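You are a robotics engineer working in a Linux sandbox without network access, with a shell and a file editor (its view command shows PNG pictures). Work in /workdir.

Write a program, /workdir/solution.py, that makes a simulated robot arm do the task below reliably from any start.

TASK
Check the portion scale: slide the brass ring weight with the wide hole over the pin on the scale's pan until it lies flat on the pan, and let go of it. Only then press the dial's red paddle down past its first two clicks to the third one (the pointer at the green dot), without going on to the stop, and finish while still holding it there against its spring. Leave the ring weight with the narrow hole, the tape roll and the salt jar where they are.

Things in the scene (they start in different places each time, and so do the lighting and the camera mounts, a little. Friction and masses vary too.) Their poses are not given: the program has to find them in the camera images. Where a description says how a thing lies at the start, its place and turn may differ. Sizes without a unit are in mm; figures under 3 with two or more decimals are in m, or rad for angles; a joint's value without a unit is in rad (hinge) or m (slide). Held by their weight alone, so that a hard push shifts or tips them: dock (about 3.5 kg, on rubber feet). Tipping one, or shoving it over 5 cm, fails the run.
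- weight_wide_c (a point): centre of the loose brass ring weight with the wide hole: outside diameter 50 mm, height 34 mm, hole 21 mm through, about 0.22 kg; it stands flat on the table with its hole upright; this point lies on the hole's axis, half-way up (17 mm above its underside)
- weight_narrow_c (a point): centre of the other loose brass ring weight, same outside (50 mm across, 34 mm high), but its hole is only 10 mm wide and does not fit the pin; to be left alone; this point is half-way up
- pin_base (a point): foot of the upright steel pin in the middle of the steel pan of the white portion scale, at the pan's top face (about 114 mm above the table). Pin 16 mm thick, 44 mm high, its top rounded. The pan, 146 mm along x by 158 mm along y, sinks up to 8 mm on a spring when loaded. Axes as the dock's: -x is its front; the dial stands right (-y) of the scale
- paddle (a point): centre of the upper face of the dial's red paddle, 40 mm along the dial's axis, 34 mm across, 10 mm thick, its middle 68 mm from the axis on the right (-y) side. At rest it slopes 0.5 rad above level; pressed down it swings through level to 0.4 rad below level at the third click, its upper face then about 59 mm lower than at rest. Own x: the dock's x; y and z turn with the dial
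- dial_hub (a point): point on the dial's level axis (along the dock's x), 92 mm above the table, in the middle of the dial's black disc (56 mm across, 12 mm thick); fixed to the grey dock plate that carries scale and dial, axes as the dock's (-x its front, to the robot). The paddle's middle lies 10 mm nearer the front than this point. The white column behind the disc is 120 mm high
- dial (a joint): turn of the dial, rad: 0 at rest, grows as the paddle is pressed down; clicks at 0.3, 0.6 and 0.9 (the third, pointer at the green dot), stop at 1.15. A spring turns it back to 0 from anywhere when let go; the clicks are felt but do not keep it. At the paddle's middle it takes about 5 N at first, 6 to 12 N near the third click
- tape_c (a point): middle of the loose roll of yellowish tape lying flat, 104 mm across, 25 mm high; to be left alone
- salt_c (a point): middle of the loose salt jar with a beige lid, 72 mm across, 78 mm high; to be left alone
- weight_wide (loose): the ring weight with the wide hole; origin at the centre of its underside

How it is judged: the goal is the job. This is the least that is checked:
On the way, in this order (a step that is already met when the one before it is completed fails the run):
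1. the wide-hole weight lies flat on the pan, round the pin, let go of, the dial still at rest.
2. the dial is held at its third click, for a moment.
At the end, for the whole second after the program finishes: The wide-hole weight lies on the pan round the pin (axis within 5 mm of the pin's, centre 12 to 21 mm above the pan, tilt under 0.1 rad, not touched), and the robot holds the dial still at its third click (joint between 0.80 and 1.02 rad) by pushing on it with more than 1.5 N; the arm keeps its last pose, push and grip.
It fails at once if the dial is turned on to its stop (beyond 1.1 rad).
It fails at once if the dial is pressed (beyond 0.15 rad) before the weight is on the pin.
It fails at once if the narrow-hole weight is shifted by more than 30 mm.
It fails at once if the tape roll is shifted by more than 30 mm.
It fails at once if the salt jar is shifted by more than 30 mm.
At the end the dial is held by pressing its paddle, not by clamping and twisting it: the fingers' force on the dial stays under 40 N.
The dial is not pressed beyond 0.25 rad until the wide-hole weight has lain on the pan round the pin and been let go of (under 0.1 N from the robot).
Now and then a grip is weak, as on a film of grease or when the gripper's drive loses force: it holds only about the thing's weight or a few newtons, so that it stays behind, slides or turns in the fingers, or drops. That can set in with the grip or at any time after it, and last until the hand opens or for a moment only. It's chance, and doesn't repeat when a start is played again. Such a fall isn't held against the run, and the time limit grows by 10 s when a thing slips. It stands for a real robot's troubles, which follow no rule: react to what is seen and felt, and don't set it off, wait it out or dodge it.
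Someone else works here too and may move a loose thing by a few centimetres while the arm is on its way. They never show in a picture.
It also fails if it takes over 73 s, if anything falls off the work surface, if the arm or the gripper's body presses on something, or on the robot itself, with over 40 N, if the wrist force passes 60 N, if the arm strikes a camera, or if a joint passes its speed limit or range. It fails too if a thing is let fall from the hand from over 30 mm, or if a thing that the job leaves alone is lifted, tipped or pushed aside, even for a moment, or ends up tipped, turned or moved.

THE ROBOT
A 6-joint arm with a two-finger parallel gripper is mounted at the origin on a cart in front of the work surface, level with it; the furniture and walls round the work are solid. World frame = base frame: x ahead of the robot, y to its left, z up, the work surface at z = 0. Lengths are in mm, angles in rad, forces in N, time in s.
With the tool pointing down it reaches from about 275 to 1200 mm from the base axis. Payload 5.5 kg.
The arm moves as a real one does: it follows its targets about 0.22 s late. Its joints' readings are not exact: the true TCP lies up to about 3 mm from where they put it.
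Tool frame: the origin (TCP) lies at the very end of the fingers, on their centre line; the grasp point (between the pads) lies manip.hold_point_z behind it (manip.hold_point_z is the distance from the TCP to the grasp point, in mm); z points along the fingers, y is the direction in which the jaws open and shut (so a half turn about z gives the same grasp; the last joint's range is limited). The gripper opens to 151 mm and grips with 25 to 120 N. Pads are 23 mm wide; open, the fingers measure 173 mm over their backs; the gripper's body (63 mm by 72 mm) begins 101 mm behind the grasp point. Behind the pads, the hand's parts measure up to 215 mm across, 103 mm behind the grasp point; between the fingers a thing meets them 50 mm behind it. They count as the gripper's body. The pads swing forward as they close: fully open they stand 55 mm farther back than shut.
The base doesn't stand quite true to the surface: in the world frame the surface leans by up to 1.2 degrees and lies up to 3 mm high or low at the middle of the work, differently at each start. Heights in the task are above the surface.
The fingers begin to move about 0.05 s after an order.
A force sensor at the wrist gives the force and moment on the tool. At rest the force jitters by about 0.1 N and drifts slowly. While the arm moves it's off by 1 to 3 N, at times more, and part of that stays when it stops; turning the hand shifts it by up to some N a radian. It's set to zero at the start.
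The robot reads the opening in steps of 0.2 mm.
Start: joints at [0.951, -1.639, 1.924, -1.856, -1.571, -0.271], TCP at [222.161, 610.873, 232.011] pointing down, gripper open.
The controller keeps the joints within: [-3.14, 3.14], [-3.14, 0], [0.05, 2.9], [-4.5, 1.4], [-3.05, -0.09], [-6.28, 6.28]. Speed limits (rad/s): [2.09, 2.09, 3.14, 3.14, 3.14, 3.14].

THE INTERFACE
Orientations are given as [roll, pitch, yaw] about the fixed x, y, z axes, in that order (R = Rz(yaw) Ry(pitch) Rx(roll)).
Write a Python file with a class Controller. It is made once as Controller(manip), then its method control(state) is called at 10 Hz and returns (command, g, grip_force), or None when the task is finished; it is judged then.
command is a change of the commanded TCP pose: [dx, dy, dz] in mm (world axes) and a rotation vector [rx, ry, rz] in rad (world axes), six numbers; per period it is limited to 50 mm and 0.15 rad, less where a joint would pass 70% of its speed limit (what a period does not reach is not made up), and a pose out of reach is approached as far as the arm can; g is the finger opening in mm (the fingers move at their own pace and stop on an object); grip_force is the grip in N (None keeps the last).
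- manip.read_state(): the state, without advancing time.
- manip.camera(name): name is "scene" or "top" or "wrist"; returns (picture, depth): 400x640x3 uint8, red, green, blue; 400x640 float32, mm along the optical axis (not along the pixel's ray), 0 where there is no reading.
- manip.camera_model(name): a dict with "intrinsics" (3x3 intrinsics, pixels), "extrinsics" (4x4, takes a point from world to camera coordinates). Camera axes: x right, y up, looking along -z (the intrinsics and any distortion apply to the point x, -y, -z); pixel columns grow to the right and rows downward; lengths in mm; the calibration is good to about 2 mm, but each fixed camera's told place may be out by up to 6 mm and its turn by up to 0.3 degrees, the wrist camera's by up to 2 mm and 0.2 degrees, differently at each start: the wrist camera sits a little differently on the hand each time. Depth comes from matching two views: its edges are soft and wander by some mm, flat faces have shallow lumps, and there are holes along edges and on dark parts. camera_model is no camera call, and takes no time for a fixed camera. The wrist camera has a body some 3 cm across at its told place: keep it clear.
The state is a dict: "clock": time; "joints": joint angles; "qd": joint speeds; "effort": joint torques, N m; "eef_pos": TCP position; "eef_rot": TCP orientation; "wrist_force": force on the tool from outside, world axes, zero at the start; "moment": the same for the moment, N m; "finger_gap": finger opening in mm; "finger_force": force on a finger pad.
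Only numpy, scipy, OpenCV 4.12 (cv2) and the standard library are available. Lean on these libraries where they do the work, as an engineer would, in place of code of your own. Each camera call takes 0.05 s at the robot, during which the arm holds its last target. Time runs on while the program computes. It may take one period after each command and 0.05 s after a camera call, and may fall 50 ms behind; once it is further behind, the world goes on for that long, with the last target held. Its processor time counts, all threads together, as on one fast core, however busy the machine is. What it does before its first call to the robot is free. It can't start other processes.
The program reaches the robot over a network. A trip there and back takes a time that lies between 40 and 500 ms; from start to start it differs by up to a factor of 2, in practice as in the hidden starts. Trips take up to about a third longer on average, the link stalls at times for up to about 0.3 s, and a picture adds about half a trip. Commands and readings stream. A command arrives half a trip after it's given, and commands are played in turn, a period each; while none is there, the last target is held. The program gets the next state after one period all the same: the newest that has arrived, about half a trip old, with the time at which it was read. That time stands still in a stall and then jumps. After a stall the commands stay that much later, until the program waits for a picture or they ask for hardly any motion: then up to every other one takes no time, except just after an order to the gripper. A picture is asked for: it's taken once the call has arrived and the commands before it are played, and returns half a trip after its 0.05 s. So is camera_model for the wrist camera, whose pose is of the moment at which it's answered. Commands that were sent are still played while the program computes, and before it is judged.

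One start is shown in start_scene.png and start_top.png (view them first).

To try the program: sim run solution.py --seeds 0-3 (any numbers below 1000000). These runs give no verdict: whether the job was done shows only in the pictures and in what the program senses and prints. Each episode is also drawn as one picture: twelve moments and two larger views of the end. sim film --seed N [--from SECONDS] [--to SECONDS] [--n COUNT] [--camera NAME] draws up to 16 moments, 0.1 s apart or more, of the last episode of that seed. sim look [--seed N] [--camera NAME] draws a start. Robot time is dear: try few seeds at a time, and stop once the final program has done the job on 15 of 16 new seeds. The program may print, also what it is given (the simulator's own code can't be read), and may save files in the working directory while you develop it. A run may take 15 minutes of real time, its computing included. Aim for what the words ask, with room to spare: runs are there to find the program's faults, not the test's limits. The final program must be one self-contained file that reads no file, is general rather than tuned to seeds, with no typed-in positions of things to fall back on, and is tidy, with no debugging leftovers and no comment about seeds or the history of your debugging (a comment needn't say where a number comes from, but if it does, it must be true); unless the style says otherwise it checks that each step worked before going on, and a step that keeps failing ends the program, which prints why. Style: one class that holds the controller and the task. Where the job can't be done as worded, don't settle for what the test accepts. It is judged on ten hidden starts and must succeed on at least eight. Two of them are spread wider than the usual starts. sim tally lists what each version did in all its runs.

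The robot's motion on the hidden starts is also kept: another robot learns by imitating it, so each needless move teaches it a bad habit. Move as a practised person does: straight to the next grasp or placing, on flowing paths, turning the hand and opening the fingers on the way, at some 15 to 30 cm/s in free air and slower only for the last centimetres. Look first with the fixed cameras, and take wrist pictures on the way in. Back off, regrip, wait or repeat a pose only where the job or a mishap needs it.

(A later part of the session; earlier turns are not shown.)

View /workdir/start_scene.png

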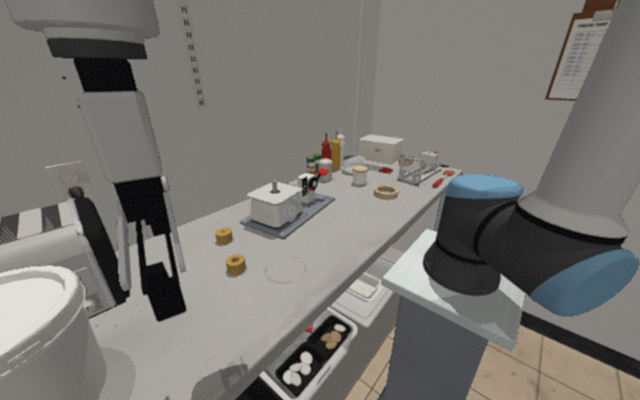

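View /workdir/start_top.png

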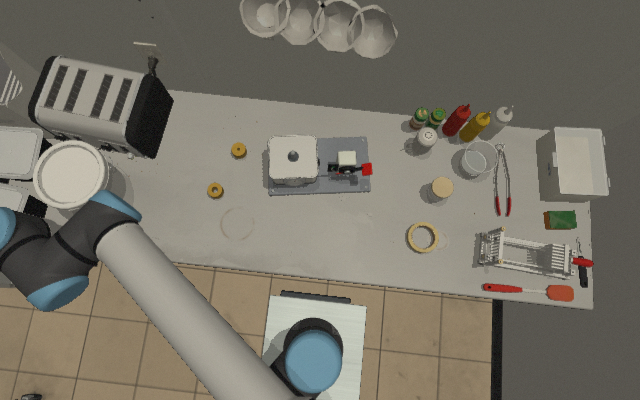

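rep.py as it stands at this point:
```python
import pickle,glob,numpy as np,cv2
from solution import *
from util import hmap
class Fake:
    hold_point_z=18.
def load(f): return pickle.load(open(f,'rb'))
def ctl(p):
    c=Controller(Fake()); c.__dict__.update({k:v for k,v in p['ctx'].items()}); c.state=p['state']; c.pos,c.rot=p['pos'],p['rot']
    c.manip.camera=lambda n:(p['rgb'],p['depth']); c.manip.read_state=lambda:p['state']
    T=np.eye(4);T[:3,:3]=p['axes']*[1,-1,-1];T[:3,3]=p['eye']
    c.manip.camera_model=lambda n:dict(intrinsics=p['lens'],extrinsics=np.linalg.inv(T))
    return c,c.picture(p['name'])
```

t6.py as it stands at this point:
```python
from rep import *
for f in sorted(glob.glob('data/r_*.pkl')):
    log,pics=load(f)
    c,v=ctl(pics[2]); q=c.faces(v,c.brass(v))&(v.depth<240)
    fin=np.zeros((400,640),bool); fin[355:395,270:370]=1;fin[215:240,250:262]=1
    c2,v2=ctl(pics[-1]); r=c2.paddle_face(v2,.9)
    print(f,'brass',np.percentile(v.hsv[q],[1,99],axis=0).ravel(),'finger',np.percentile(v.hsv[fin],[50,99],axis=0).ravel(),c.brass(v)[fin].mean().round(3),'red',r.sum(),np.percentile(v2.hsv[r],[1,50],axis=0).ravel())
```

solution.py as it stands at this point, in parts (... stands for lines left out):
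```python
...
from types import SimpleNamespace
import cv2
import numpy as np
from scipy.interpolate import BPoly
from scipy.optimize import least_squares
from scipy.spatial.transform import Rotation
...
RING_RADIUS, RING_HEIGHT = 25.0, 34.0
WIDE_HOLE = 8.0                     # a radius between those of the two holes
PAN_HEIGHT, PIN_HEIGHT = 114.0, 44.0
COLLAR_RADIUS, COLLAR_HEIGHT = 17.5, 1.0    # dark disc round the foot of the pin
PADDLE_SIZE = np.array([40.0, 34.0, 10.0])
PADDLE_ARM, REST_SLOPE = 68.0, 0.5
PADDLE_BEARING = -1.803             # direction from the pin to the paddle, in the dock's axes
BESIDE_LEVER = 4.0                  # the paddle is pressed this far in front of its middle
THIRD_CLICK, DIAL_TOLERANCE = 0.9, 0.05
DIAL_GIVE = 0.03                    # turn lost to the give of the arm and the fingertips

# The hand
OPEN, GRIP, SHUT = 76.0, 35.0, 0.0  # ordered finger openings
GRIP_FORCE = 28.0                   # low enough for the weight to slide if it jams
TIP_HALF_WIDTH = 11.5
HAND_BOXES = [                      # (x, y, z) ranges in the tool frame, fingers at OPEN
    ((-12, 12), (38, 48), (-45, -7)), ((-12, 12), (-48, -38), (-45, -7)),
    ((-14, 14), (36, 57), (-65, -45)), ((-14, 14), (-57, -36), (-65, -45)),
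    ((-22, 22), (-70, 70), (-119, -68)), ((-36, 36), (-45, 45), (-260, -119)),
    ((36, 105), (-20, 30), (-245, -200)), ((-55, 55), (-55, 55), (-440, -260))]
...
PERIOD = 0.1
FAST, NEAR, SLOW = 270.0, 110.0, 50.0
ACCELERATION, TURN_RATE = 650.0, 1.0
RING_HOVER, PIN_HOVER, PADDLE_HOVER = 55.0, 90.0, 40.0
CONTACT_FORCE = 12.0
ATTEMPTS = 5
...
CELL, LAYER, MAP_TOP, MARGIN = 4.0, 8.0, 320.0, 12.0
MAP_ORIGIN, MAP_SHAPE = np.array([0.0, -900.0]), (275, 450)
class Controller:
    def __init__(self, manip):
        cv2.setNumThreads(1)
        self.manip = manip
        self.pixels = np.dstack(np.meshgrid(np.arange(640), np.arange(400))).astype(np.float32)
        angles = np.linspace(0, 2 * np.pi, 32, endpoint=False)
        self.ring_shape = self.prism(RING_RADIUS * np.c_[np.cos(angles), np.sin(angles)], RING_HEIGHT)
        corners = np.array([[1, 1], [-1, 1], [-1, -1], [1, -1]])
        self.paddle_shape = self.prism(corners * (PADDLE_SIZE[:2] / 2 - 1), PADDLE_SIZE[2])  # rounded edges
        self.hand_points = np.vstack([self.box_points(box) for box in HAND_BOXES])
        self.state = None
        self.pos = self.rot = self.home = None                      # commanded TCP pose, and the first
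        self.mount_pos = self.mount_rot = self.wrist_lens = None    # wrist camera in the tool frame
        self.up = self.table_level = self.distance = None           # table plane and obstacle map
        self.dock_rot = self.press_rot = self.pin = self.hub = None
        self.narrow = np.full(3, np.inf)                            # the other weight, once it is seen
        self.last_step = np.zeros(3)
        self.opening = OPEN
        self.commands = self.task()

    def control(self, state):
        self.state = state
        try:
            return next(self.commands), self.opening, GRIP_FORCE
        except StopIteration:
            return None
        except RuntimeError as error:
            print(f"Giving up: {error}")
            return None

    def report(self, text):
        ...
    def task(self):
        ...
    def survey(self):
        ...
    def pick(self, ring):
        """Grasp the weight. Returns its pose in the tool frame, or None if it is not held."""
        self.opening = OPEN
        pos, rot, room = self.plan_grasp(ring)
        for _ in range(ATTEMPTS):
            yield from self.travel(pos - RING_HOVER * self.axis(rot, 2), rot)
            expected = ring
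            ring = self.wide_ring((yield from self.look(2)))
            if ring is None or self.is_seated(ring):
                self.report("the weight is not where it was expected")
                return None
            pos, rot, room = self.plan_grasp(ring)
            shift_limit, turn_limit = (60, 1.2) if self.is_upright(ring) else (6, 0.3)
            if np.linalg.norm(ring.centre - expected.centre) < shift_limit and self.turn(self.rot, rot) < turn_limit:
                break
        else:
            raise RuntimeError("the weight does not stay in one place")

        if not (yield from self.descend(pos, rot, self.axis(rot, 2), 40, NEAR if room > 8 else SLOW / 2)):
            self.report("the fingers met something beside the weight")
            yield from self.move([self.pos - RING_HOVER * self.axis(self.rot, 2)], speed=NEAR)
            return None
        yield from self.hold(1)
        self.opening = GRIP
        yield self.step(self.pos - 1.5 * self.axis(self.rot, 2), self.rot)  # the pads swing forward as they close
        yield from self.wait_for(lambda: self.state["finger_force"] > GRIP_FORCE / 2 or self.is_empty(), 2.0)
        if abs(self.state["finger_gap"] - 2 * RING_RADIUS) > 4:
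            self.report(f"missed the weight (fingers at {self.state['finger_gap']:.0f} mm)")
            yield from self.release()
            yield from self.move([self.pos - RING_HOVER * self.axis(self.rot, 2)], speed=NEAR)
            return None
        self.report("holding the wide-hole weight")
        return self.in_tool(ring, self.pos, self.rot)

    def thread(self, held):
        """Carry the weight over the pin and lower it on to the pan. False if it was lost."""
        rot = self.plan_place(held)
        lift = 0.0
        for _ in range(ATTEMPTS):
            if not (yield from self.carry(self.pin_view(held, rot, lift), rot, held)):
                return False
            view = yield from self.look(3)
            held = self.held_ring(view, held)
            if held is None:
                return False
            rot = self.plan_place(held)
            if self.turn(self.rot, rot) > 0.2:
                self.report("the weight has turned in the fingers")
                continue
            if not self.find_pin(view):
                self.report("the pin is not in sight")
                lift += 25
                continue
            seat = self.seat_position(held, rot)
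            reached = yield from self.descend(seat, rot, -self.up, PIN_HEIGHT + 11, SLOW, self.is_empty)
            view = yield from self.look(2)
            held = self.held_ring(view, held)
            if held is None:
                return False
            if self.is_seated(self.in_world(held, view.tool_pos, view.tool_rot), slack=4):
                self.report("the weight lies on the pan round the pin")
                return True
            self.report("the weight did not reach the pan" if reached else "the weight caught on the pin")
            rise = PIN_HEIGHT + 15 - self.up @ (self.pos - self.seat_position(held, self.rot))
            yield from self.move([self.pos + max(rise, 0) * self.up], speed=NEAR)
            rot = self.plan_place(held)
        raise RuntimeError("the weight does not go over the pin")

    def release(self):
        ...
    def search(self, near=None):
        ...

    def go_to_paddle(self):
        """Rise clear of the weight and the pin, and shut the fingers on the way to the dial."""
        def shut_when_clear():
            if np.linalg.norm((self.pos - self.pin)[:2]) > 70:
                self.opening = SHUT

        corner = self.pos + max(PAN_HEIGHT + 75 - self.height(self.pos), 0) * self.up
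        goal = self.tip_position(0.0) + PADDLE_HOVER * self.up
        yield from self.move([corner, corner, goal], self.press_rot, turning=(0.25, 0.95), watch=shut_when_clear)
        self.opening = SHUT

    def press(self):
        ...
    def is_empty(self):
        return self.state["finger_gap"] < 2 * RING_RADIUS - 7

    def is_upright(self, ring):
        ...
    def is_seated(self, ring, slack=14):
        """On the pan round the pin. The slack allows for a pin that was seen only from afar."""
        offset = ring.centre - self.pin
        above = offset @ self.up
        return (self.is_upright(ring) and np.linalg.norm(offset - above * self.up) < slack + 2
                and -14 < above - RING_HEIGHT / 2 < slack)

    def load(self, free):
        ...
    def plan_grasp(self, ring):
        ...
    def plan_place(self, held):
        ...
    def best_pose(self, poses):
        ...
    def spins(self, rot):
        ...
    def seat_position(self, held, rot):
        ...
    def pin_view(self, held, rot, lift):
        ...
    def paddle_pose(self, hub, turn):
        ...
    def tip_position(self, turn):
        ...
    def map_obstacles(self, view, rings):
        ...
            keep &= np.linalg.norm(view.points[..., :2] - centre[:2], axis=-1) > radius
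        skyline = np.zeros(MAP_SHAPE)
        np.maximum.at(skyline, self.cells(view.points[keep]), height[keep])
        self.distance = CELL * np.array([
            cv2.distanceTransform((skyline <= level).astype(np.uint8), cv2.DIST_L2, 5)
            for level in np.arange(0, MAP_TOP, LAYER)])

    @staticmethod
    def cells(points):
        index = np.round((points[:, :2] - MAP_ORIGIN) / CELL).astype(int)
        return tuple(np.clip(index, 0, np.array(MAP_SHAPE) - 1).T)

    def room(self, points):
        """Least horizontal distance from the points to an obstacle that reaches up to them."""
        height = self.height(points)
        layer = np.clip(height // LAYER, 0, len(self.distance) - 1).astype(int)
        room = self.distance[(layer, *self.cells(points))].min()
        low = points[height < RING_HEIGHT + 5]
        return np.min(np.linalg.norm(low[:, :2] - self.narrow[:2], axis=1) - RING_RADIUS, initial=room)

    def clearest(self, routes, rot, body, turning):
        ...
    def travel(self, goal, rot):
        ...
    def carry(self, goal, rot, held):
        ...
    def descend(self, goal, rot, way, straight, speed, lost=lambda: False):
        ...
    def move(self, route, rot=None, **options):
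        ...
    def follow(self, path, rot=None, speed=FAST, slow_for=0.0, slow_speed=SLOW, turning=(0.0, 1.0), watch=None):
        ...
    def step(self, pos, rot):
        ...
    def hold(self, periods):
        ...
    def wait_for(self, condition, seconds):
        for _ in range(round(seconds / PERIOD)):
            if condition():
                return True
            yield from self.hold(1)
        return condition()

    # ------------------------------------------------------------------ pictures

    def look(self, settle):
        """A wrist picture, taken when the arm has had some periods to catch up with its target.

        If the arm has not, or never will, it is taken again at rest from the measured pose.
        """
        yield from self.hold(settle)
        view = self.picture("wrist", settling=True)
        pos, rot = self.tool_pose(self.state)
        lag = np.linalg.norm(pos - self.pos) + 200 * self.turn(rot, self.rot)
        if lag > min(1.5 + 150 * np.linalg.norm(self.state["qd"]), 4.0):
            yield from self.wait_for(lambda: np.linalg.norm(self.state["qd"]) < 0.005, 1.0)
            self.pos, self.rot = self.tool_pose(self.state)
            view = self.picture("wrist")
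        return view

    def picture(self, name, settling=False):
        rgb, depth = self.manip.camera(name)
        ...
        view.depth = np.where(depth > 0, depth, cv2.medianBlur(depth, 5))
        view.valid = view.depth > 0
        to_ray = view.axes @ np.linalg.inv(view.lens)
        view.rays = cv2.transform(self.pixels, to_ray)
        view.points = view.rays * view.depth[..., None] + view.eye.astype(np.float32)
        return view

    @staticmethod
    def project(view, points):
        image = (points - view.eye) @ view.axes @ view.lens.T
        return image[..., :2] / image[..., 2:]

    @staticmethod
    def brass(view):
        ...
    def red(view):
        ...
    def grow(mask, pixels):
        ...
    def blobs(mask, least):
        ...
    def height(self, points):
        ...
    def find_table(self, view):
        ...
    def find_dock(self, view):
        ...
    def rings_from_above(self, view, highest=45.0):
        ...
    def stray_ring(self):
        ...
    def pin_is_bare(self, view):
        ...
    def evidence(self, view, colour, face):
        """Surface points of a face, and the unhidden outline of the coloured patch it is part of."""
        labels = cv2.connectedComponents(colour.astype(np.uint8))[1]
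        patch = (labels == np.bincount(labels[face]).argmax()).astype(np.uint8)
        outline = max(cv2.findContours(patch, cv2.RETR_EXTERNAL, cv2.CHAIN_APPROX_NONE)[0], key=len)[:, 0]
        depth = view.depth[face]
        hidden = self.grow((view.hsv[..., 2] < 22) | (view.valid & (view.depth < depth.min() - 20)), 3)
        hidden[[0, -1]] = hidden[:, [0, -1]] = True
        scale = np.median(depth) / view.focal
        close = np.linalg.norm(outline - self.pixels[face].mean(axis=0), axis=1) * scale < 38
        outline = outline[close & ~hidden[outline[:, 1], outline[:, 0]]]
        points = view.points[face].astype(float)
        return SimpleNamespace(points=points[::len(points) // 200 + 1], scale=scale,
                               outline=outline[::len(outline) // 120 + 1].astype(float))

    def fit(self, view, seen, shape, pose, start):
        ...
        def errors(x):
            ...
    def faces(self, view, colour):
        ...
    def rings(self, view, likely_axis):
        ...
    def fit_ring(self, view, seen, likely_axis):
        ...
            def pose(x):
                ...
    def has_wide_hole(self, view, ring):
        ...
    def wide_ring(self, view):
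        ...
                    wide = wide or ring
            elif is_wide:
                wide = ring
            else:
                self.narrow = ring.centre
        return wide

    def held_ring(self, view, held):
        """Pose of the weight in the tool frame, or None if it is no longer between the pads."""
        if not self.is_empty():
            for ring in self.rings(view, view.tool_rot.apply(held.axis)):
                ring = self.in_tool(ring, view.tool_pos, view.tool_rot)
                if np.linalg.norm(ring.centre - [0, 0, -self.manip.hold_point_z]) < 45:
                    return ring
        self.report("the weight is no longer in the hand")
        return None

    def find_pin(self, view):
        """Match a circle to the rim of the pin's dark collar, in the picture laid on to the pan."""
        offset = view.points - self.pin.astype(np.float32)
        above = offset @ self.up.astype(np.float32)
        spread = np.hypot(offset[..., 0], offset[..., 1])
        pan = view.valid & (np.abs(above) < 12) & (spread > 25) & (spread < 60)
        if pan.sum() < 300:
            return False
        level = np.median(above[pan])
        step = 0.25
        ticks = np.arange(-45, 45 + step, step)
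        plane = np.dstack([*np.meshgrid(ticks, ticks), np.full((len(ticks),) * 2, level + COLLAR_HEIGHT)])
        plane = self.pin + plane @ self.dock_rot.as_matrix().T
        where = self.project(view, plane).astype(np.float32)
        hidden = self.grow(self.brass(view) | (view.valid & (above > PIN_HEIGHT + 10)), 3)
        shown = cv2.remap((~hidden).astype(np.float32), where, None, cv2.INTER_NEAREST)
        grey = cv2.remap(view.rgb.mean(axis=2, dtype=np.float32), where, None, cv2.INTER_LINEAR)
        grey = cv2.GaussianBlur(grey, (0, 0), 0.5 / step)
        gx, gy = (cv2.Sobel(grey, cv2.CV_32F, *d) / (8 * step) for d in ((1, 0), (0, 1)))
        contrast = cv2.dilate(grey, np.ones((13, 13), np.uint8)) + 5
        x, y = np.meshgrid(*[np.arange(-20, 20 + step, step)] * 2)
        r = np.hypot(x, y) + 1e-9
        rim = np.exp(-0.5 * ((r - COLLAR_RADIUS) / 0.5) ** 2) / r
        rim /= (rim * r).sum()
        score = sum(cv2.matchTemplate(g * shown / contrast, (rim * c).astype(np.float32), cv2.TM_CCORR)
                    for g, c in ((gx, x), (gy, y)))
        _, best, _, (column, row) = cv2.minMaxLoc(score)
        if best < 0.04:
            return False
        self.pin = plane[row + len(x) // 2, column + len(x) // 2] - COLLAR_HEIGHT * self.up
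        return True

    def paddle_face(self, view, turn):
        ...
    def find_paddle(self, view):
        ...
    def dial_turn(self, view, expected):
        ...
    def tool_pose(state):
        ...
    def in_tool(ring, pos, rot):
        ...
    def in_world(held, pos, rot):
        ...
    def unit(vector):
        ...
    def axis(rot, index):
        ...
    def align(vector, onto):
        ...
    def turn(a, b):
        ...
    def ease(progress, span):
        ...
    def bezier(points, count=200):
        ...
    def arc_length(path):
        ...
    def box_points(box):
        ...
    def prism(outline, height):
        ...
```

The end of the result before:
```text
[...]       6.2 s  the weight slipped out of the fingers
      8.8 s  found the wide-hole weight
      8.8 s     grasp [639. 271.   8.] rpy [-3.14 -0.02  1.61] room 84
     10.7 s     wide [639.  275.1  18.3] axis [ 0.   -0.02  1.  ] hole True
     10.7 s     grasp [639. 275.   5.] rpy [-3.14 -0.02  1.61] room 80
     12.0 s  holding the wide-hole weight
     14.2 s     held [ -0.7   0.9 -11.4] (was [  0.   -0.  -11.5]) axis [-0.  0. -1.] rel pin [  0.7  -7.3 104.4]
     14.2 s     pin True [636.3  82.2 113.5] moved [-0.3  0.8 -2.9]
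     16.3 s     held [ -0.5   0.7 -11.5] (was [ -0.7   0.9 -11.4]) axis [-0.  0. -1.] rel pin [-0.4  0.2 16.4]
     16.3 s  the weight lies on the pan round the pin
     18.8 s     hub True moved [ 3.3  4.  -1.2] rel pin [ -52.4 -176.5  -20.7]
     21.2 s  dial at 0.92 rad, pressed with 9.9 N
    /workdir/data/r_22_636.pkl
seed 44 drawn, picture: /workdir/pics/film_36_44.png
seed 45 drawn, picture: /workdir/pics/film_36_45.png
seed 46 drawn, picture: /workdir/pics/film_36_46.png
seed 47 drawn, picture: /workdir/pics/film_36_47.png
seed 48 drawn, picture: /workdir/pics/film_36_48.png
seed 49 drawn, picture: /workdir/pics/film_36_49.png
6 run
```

```bash
cd /workdir; sim film --seed 45 --from 15 --to 21 --n 12 --camera wrist; python3 -c "
from rep import *
log,pics=load('data/r_18_489.pkl')
for st,p,g in log:
    if 15<st['clock']<20: print(round(st['clock'],2),st['eef_pos'].round(1),g,round(st['finger_gap'],1),round(st['finger_force'],1),st['wrist_force'].round(1))
"; ls -t pics | head -1
```

```text
picture: /workdir/pics/part_0_45.png
15.08 [458.2 419.7  19.8] 35.0 72.2 0.0 [-0.1 -0.3 -0.8]
15.19 [459.5 419.4  18.6] 35.0 55.1 0.0 [-0.2 -0.2 -0.1]
15.28 [459.9 419.5  18.8] 35.0 49.2 29.0 [-1.7 -0.7  5.1]
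15.39 [460.  419.5  18.8] 35.0 49.2 29.0 [-1.4 -0.7  5. ]
15.49 [460.1 419.5  18.8] 35.0 49.2 29.0 [-1.3 -0.7  4.9]
15.59 [460.  419.5  18.8] 35.0 49.2 28.8 [ 0.3 -0.2  2.5]
15.69 [459.7 419.3  19.5] 35.0 49.2 29.1 [-0.2 -0.1 -2.5]
15.79 [459.7 419.1  23.6] 35.0 49.2 29.1 [-0.4  0.2 -3.1]
15.89 [459.8 418.4  32.5] 35.0 49.2 29.1 [-0.7  0.2 -2.3]
15.99 [460.3 416.1  46.7] 35.0 49.2 29.1 [-0.7  1.1 -2.9]
16.08 [460.9 411.5  64. ] 35.0 49.2 29.1 [-0.3  0.  -2.8]
16.19 [462.  401.7  87. ] 35.0 49.2 29.1 [ 0.7  1.2 -1.3]
16.29 [463.2 388.5 108. ] 35.0 49.2 29.1 [ 0.9  0.5 -0.4]
16.39 [464.5 371.6 127.1] 35.0 49.2 29.1 [-1.2 -0.1 -1.6]
16.49 [466.3 352.1 143.6] 35.0 49.2 29.1 [-1.3 -0.6 -2.1]
16.59 [468.6 331.1 157.2] 35.0 49.2 29.1 [ 0.  -0.3 -2.2]
16.69 [470.8 310.6 168. ] 35.0 49.2 29.1 [-1.5 -0.6 -1.3]
16.79 [472.4 291.6 176.4] 35.0 49.2 29.2 [-1.1 -0.  -1.4]
16.89 [473.3 274.2 183. ] 35.0 49.2 29.2 [-1.1 -0.5 -2.8]
16.98 [473.9 259.6 188. ] 35.0 49.2 29.2 [-0.2 -0.5 -0.6]
17.09 [474.3 243.3 193. ] 35.0 49.2 29.2 [-0.5 -0.4 -0.4]
17.19 [474.6 229.  197. ] 35.0 49.2 29.2 [-0.5 -1.  -0.9]
17.29 [475.  215.1 200.5] 35.0 49.2 29.3 [-0.4 -0.3 -0.7]
17.39 [475.4 201.4 203.6] 35.0 49.2 29.3 [ 0.8  1.1 -1.1]
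17.49 [475.9 188.  206.4] 35.0 49.2 29.3 [ 0.   0.7 -1.8]
17.58 [476.3 175.9 208.6] 35.0 49.2 29.3 [ 0.  -0.8 -1.6]
17.69 [476.9 161.3 210.9] 35.0 49.2 29.3 [-0.1  0.3 -2. ]
17.77 [477.5 149.6 212.6] 35.0 49.2 29.3 [-0.4  0.2 -2.3]
17.89 [478.2 132.4 214.7] 35.0 49.2 29.3 [ 0.6 -0.4 -2.2]
17.99 [479.  116.6 216.4] 35.0 49.2 29.3 [-0.2  0.8 -1.1]
18.09 [479.9  99.1 218. ] 35.0 49.2 29.3 [ 0.6  0.5 -1.8]
18.18 [480.9  80.8 219.4] 35.0 49.2 29.3 [ 0.9  1.4 -1.1]
18.28 [482.4  58.3 220.7] 35.0 49.2 29.3 [ 1.4 -0.1 -1.3]
18.39 [484.3  33.2 221.9] 35.0 49.2 29.3 [ 0.6 -0.1 -2.5]
18.48 [485.7  14.2 222.7] 35.0 49.2 29.3 [-0.2 -0.5 -1.7]
18.58 [486.8  -2.2 223.3] 35.0 49.2 29.3 [ 0.7 -1.2 -1.7]
18.68 [487.4 -13.5 223.7] 76.0 49.2 29.3 [ 0.2 -1.6 -2.1]
19.3 [487.9 -24.9 224.1] 76.0 49.2 29.3 [ 0.   0.1 -2. ]
19.4 [487.9 -24.9 224.1] 76.0 49.2 29.3 [-0.1  0.1 -1.9]
19.5 [487.9 -24.9 224.1] 76.0 55.5 0.0 [-0.   0.2 -0.1]
part_0_45.png
```

View /workdir/pics/part_0_45.png

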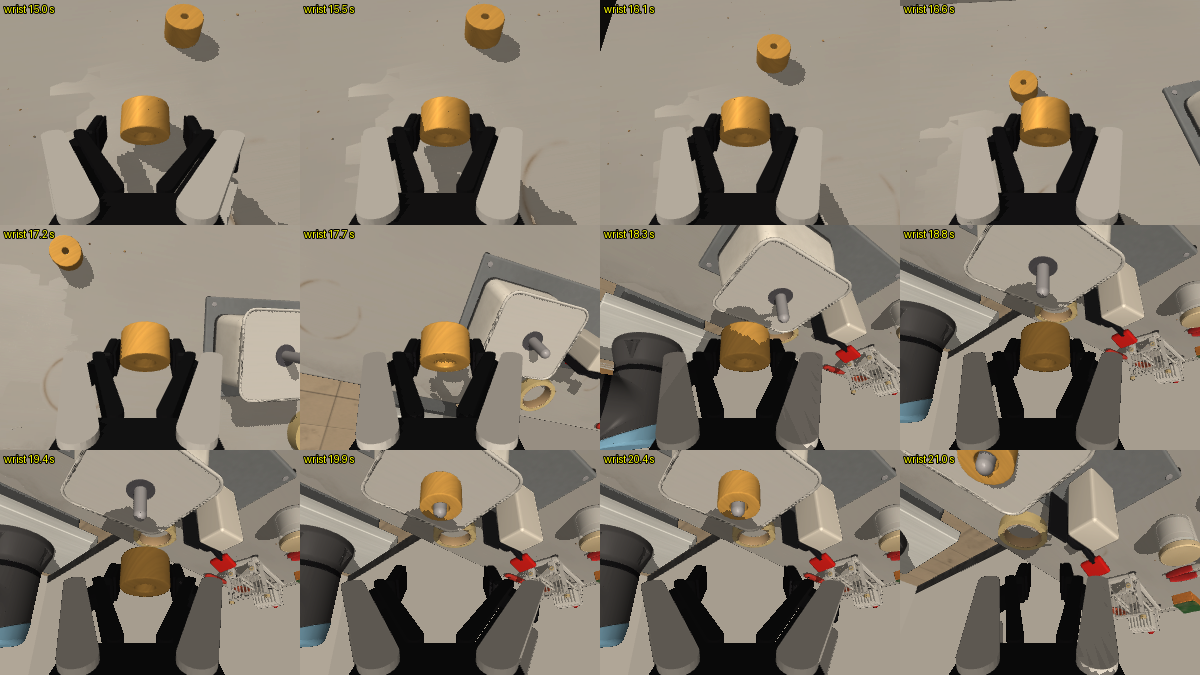

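```bash
cd /workdir; cat > t9.py <<'E'
from rep import *
log,pics=load('data/r_18_489.pkl')
p=[p for p in pics if 18.9<p['state']['clock']<19.3][0]
c,v=ctl(p); col=c.brass(v); fm=c.faces(v,col)
for face in c.blobs(fm&(c.height(v.points)>3),250):
    pts=v.points[face]; m=pts.mean(0); print(face.sum(),m,np.percentile(np.linalg.norm(pts-m,axis=1),95))
    seen=c.evidence(v,col,face); print(len(seen.outline))
    f=c.fit
    def g(*a):
        r=f(*a); print('  ',r[0].round(2),r[1]); return r
    c.fit=g; print(c.fit_ring(v,seen,c.up)); c.fit=f
    if face.sum()>3000: S=seen
im=v.rgb[...,::-1].copy(); im2=im.copy(); im2[col]=(0,128,0); im2[fm]=(0,255,0)
for q in S.outline.astype(int): im2[q[1],q[0]]=(0,0,255)
s=np.s_[130:290,230:400]
cv2.imwrite('data/m.png',cv2.resize(np.hstack([im[s],im2[s],hmap(v.depth,v.depth,180,260)[s]]),None,fx=3,fy=3,interpolation=0))
E
python3 t9.py
```

View /workdir/data/m.png

```text
6245 [502.12762  -11.194276 231.46114 ] 28.454817
93
   [ 0.28 -1.15 -0.18 -0.03  0.04] 0.4731182795698925
   [ 5.53  0.66 -2.44 -0.06  0.03] 0.3118279569892473
   [ 3.88  2.65 -3.02 -0.06  0.05] 0.3118279569892473
   [ 0.14  1.69 -2.25  0.07 -0.25] 0.3870967741935484
   [ 3.68 -1.15 -3.04  0.46 -0.17] 0.3225806451612903
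None
296 [ 290.82733  -240.40007    20.939169] 30.563147
52
   [ 0.15 -4.06 12.25 -1.46  1.38] 0.17307692307692307
   [ 0.38 -4.16 12.36 -0.71  0.38] 0.17307692307692307
   [ 0.04 -3.98 12.32 -0.29  0.32] 0.17307692307692307
   [ -0.53 -14.24   5.88   0.15  -0.72] 0.46153846153846156
   [ 0.52 -6.77 -7.32 -0.01  0.08] 0.09615384615384616
None
```

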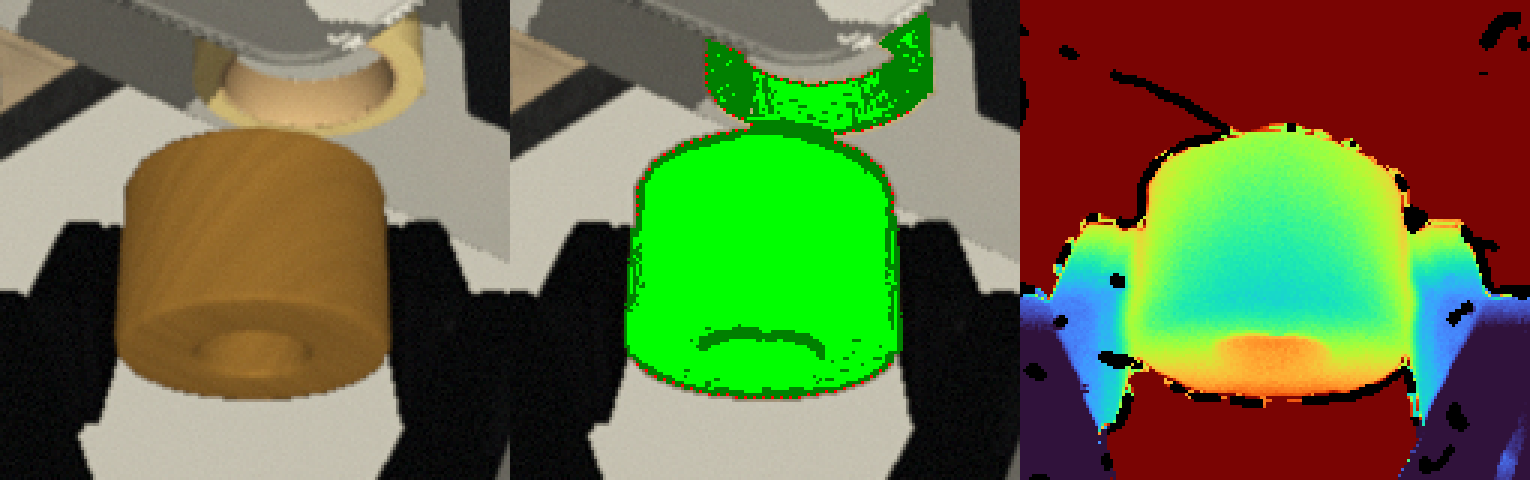

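```bash
cd /workdir; python3 - <<'E'
s=open('/workdir/solution.py').read()
def rep(a,b):
    global s
    assert s.count(a)==1,a
    s=s.replace(a,b)
def block(a,b,new):
    global s
    i=s.index(a); j=s.index(b,i); s=s[:i]+new+s[j:]
rep('''        labels = cv2.connectedComponents(colour.astype(np.uint8))[1]
        patch = (labels == np.bincount(labels[face]).argmax()).astype(np.uint8)
        outline = max(cv2.findContours(patch, cv2.RETR_EXTERNAL, cv2.CHAIN_APPROX_NONE)[0], key=len)[:, 0]
        depth = view.depth[face]
        hidden = self.grow((view.hsv[..., 2] < 22) | (view.valid & (view.depth < depth.min() - 20)), 3)
        hidden[[0, -1]] = hidden[:, [0, -1]] = True
''','''        labels = cv2.connectedComponents(colour.astype(np.uint8))[1]
        patch = (labels == np.bincount(labels[face]).argmax()).astype(np.uint8)
        outline = max(cv2.findContours(patch, cv2.RETR_EXTERNAL, cv2.CHAIN_APPROX_NONE)[0], key=len)[:, 0]
        depth = view.depth[face]
        hidden = self.grow((view.hsv[..., 2] < 22) | (view.valid & (view.depth < depth.min() - 20)), 3)
        hidden |= ~self.grow(view.valid & colour & (view.depth < depth.max() + 35), 4)  # a like colour far behind
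        hidden[[0, -1]] = hidden[:, [0, -1]] = True
''')
block('    def held_ring','    def find_pin','''    def held_ring(self, view, held):
        """The weight's present pose in the tool frame, or None if it is no longer between the pads."""
        pads = view.tool_pos + view.tool_rot.apply([0, 0, -self.manip.hold_point_z])
        between = np.linalg.norm(view.points[self.brass(view) & view.valid] - pads, axis=1) < 40
        if self.is_empty() or between.sum() < 500:
            self.report("the weight is no longer in the hand")
            return None
        for ring in self.rings(view, view.tool_rot.apply(held.axis)):
            if np.linalg.norm(ring.centre - pads) < 50:
                return self.in_tool(ring, view.tool_pos, view.tool_rot)
        self.report("the weight is in the hand, but its pose is unclear: keeping the last one")
        return held

''')
rep('''        return self.state["finger_gap"] < 2 * RING_RADIUS - 7
''','''        return self.state["finger_gap"] < 2 * RING_RADIUS - 7 and self.state["finger_force"] < 3
''')
block('''        yield from self.hold(1)
        self.opening = GRIP''','''    def thread''','''        yield from self.hold(1)
        if not (yield from self.grip()):
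            yield from self.release()
            yield from self.move([self.pos - RING_HOVER * self.axis(self.rot, 2)], speed=NEAR)
            return None
        self.report("holding the wide-hole weight")
        return self.in_tool(ring, self.pos, self.rot)

    def grip(self):
        """Close the fingers. True if they are felt to hold the weight firmly across its diameter."""
        def firm():
            return self.state["finger_force"] > GRIP_FORCE / 2

        self.opening = GRIP
        yield self.step(self.pos - 1.5 * self.axis(self.rot, 2), self.rot)  # the pads swing forward as they close
        yield from self.wait_for(lambda: self.state["finger_gap"] < 2 * RING_RADIUS + 3, 2.0)
        yield from self.wait_for(lambda: firm() or self.is_empty(), 0.5)
        if firm() and abs(self.state["finger_gap"] - 2 * RING_RADIUS) < 5:
            return True
        self.report(f"no good grip: fingers at {self.state['finger_gap']:.0f} mm, {self.state['finger_force']:.0f} N")
        return False

''')
rep("and -14 < above - RING_HEIGHT / 2 < slack)","and 0 < above + 10 < RING_HEIGHT / 2 + 10 + slack)".replace("0 < above + 10 < RING_HEIGHT / 2 + 10 + slack","-RING_HEIGHT / 2 < above < RING_HEIGHT / 2 + slack"))
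rep("(np.abs(above) < 12) & (spread","(np.abs(above) < 20) & (spread")
rep('''        self.narrow = np.full(3, np.inf) ''','''        self.level_shift = None                                     # wrist camera's heights over the map's
        self.narrow = np.full(3, np.inf) ''')
rep('''                return None
            pos, rot, room = self.plan_grasp(ring)
''','''                return None
            self.match_levels(ring)
            pos, rot, room = self.plan_grasp(ring)
''')
rep('''    @staticmethod
    def cells''','''    def match_levels(self, ring):
        """Correct the top camera's heights by the first close view of the weight on the table."""
        if self.level_shift is None:
            self.level_shift = np.clip(self.height(ring.centre) - RING_HEIGHT / 2, -15, 15)
            self.pin = self.pin + self.level_shift * self.up
            self.hub = self.hub + self.level_shift * self.up

    @staticmethod
    def cells''')
rep('''        height = self.height(points)
        layer''','''        height = self.height(points) - (self.level_shift or 0.0)
        layer''')
rep('''        corner = self.pos + max(PAN_HEIGHT + 75 - self.height(self.pos), 0) * self.up''','''        corner = self.pos + max(PIN_HEIGHT + 30 - self.up @ (self.pos - self.pin), 0) * self.up''')
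rep("DIAL_GIVE = 0.03 ","DIAL_GIVE = 0.02 ")
open('/workdir/solution.py','w').write(s)
E
python3 t9.py; cat > t10.py <<'E'
from rep import *
import sys
for f in sorted(glob.glob('data/r_*.pkl')):
    log,pics=load(f); prev=None
    for st,p,g in log:
        if prev is not None and g==35 and 44<st['finger_gap']<52 and 44<prev['finger_gap']<52 and (abs(st['finger_gap']-prev['finger_gap'])>.7 or st['finger_force']<20):
            print(f,round(st['clock'],1),st['eef_pos'].round(),round(prev['finger_gap'],1),round(st['finger_gap'],1),round(st['finger_force'],1),st['wrist_force'].round(1))
        prev=st
    i=np.argmax([np.linalg.norm(s['wrist_force']) for s,_,_ in log]); s=log[i][0]
    if np.linalg.norm(s['wrist_force'])>16: print('   peak',f,round(s['clock'],1),s['wrist_force'].round(),s['finger_gap'])
E
python3 t10.py
```

```text
6245 [502.12762  -11.194276 231.46114 ] 28.454817
92
   [-0.01 -1.2   0.58 -0.    0.  ] 0.967391304347826
   [-0.01 -1.21  0.61] 0.967391304347826
namespace(centre=array([490.2207109 , -22.51393468, 225.50442639]), axis=array([0.00589743, 0.00227843, 0.99998001]))
296 [ 290.82733  -240.40007    20.939169] 30.563147
52
   [ 0.15 -4.06 12.25 -1.46  1.38] 0.17307692307692307
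   [ 0.38 -4.16 12.36 -0.71  0.38] 0.17307692307692307
   [ 0.04 -3.98 12.32 -0.29  0.32] 0.17307692307692307
   [ -0.53 -14.24   5.88   0.15  -0.72] 0.46153846153846156
   [ 0.52 -6.77 -7.32 -0.01  0.08] 0.09615384615384616
None
   peak data/r_0_453.pkl 5.0 [-4. -1. 16.] 48.384
data/r_10_529.pkl 8.9 [352. 247.   5.] 49.5 47.8 34.8 [ 0.1 -0.   2.4]
   peak data/r_10_529.pkl 12.8 [-6. -2. 23.] 48.0
data/r_12_488.pkl 15.6 [386. 229.   5.] 49.7 49.0 28.2 [-2.2 -0.4 10.9]
   peak data/r_16_494.pkl 9.2 [-11. -12.   1.] 49.536
data/r_17_666.pkl 4.7 [593. 381.  -2.] 51.1 48.2 29.9 [-1.1 -0.8  7.1]
data/r_18_489.pkl 6.5 [450. 125. 199.] 48.0 50.5 0.0 [0.2 0.7 0.5]
data/r_19_581.pkl 5.8 [571. 248. 192.] 47.8 50.5 0.0 [ 0.3 -0.6  1.3]
data/r_1_484.pkl 4.3 [344. 408.  -1.] 51.1 49.5 28.3 [-1.5 -1.2  9.5]
data/r_21_561.pkl 6.8 [555. 100. 197.] 48.0 49.3 0.0 [-0.7  0.2 -1.8]
   peak data/r_21_561.pkl 5.2 [-5. -1. 23.] 48.0
data/r_2_677.pkl 8.9 [677.  68. 146.] 49.3 47.4 39.7 [-1.  -0.3 -1.8]
   peak data/r_3_612.pkl 4.1 [-7. -6. 20.] 48.192
data/r_4_644.pkl 4.3 [397. 434.  -0.] 49.2 47.8 35.2 [ 0.3 -0.3  3.3]
data/r_5_596.pkl 8.4 [588.  14. 208.] 49.5 48.0 36.6 [ 0.2 -0.4 -4.2]
data/r_7_519.pkl 6.0 [524. 178. 186.] 48.2 48.8 15.8 [-0.6 -0.5 -1.9]
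data/r_8_638.pkl 6.3 [639. 176. 173.] 48.0 48.6 15.0 [ 0.4  0.2 -2. ]
data/r_9_672.pkl 7.0 [552. 250. 117.] 49.2 49.7 16.9 [-0.8 -0.  -2.3]
```

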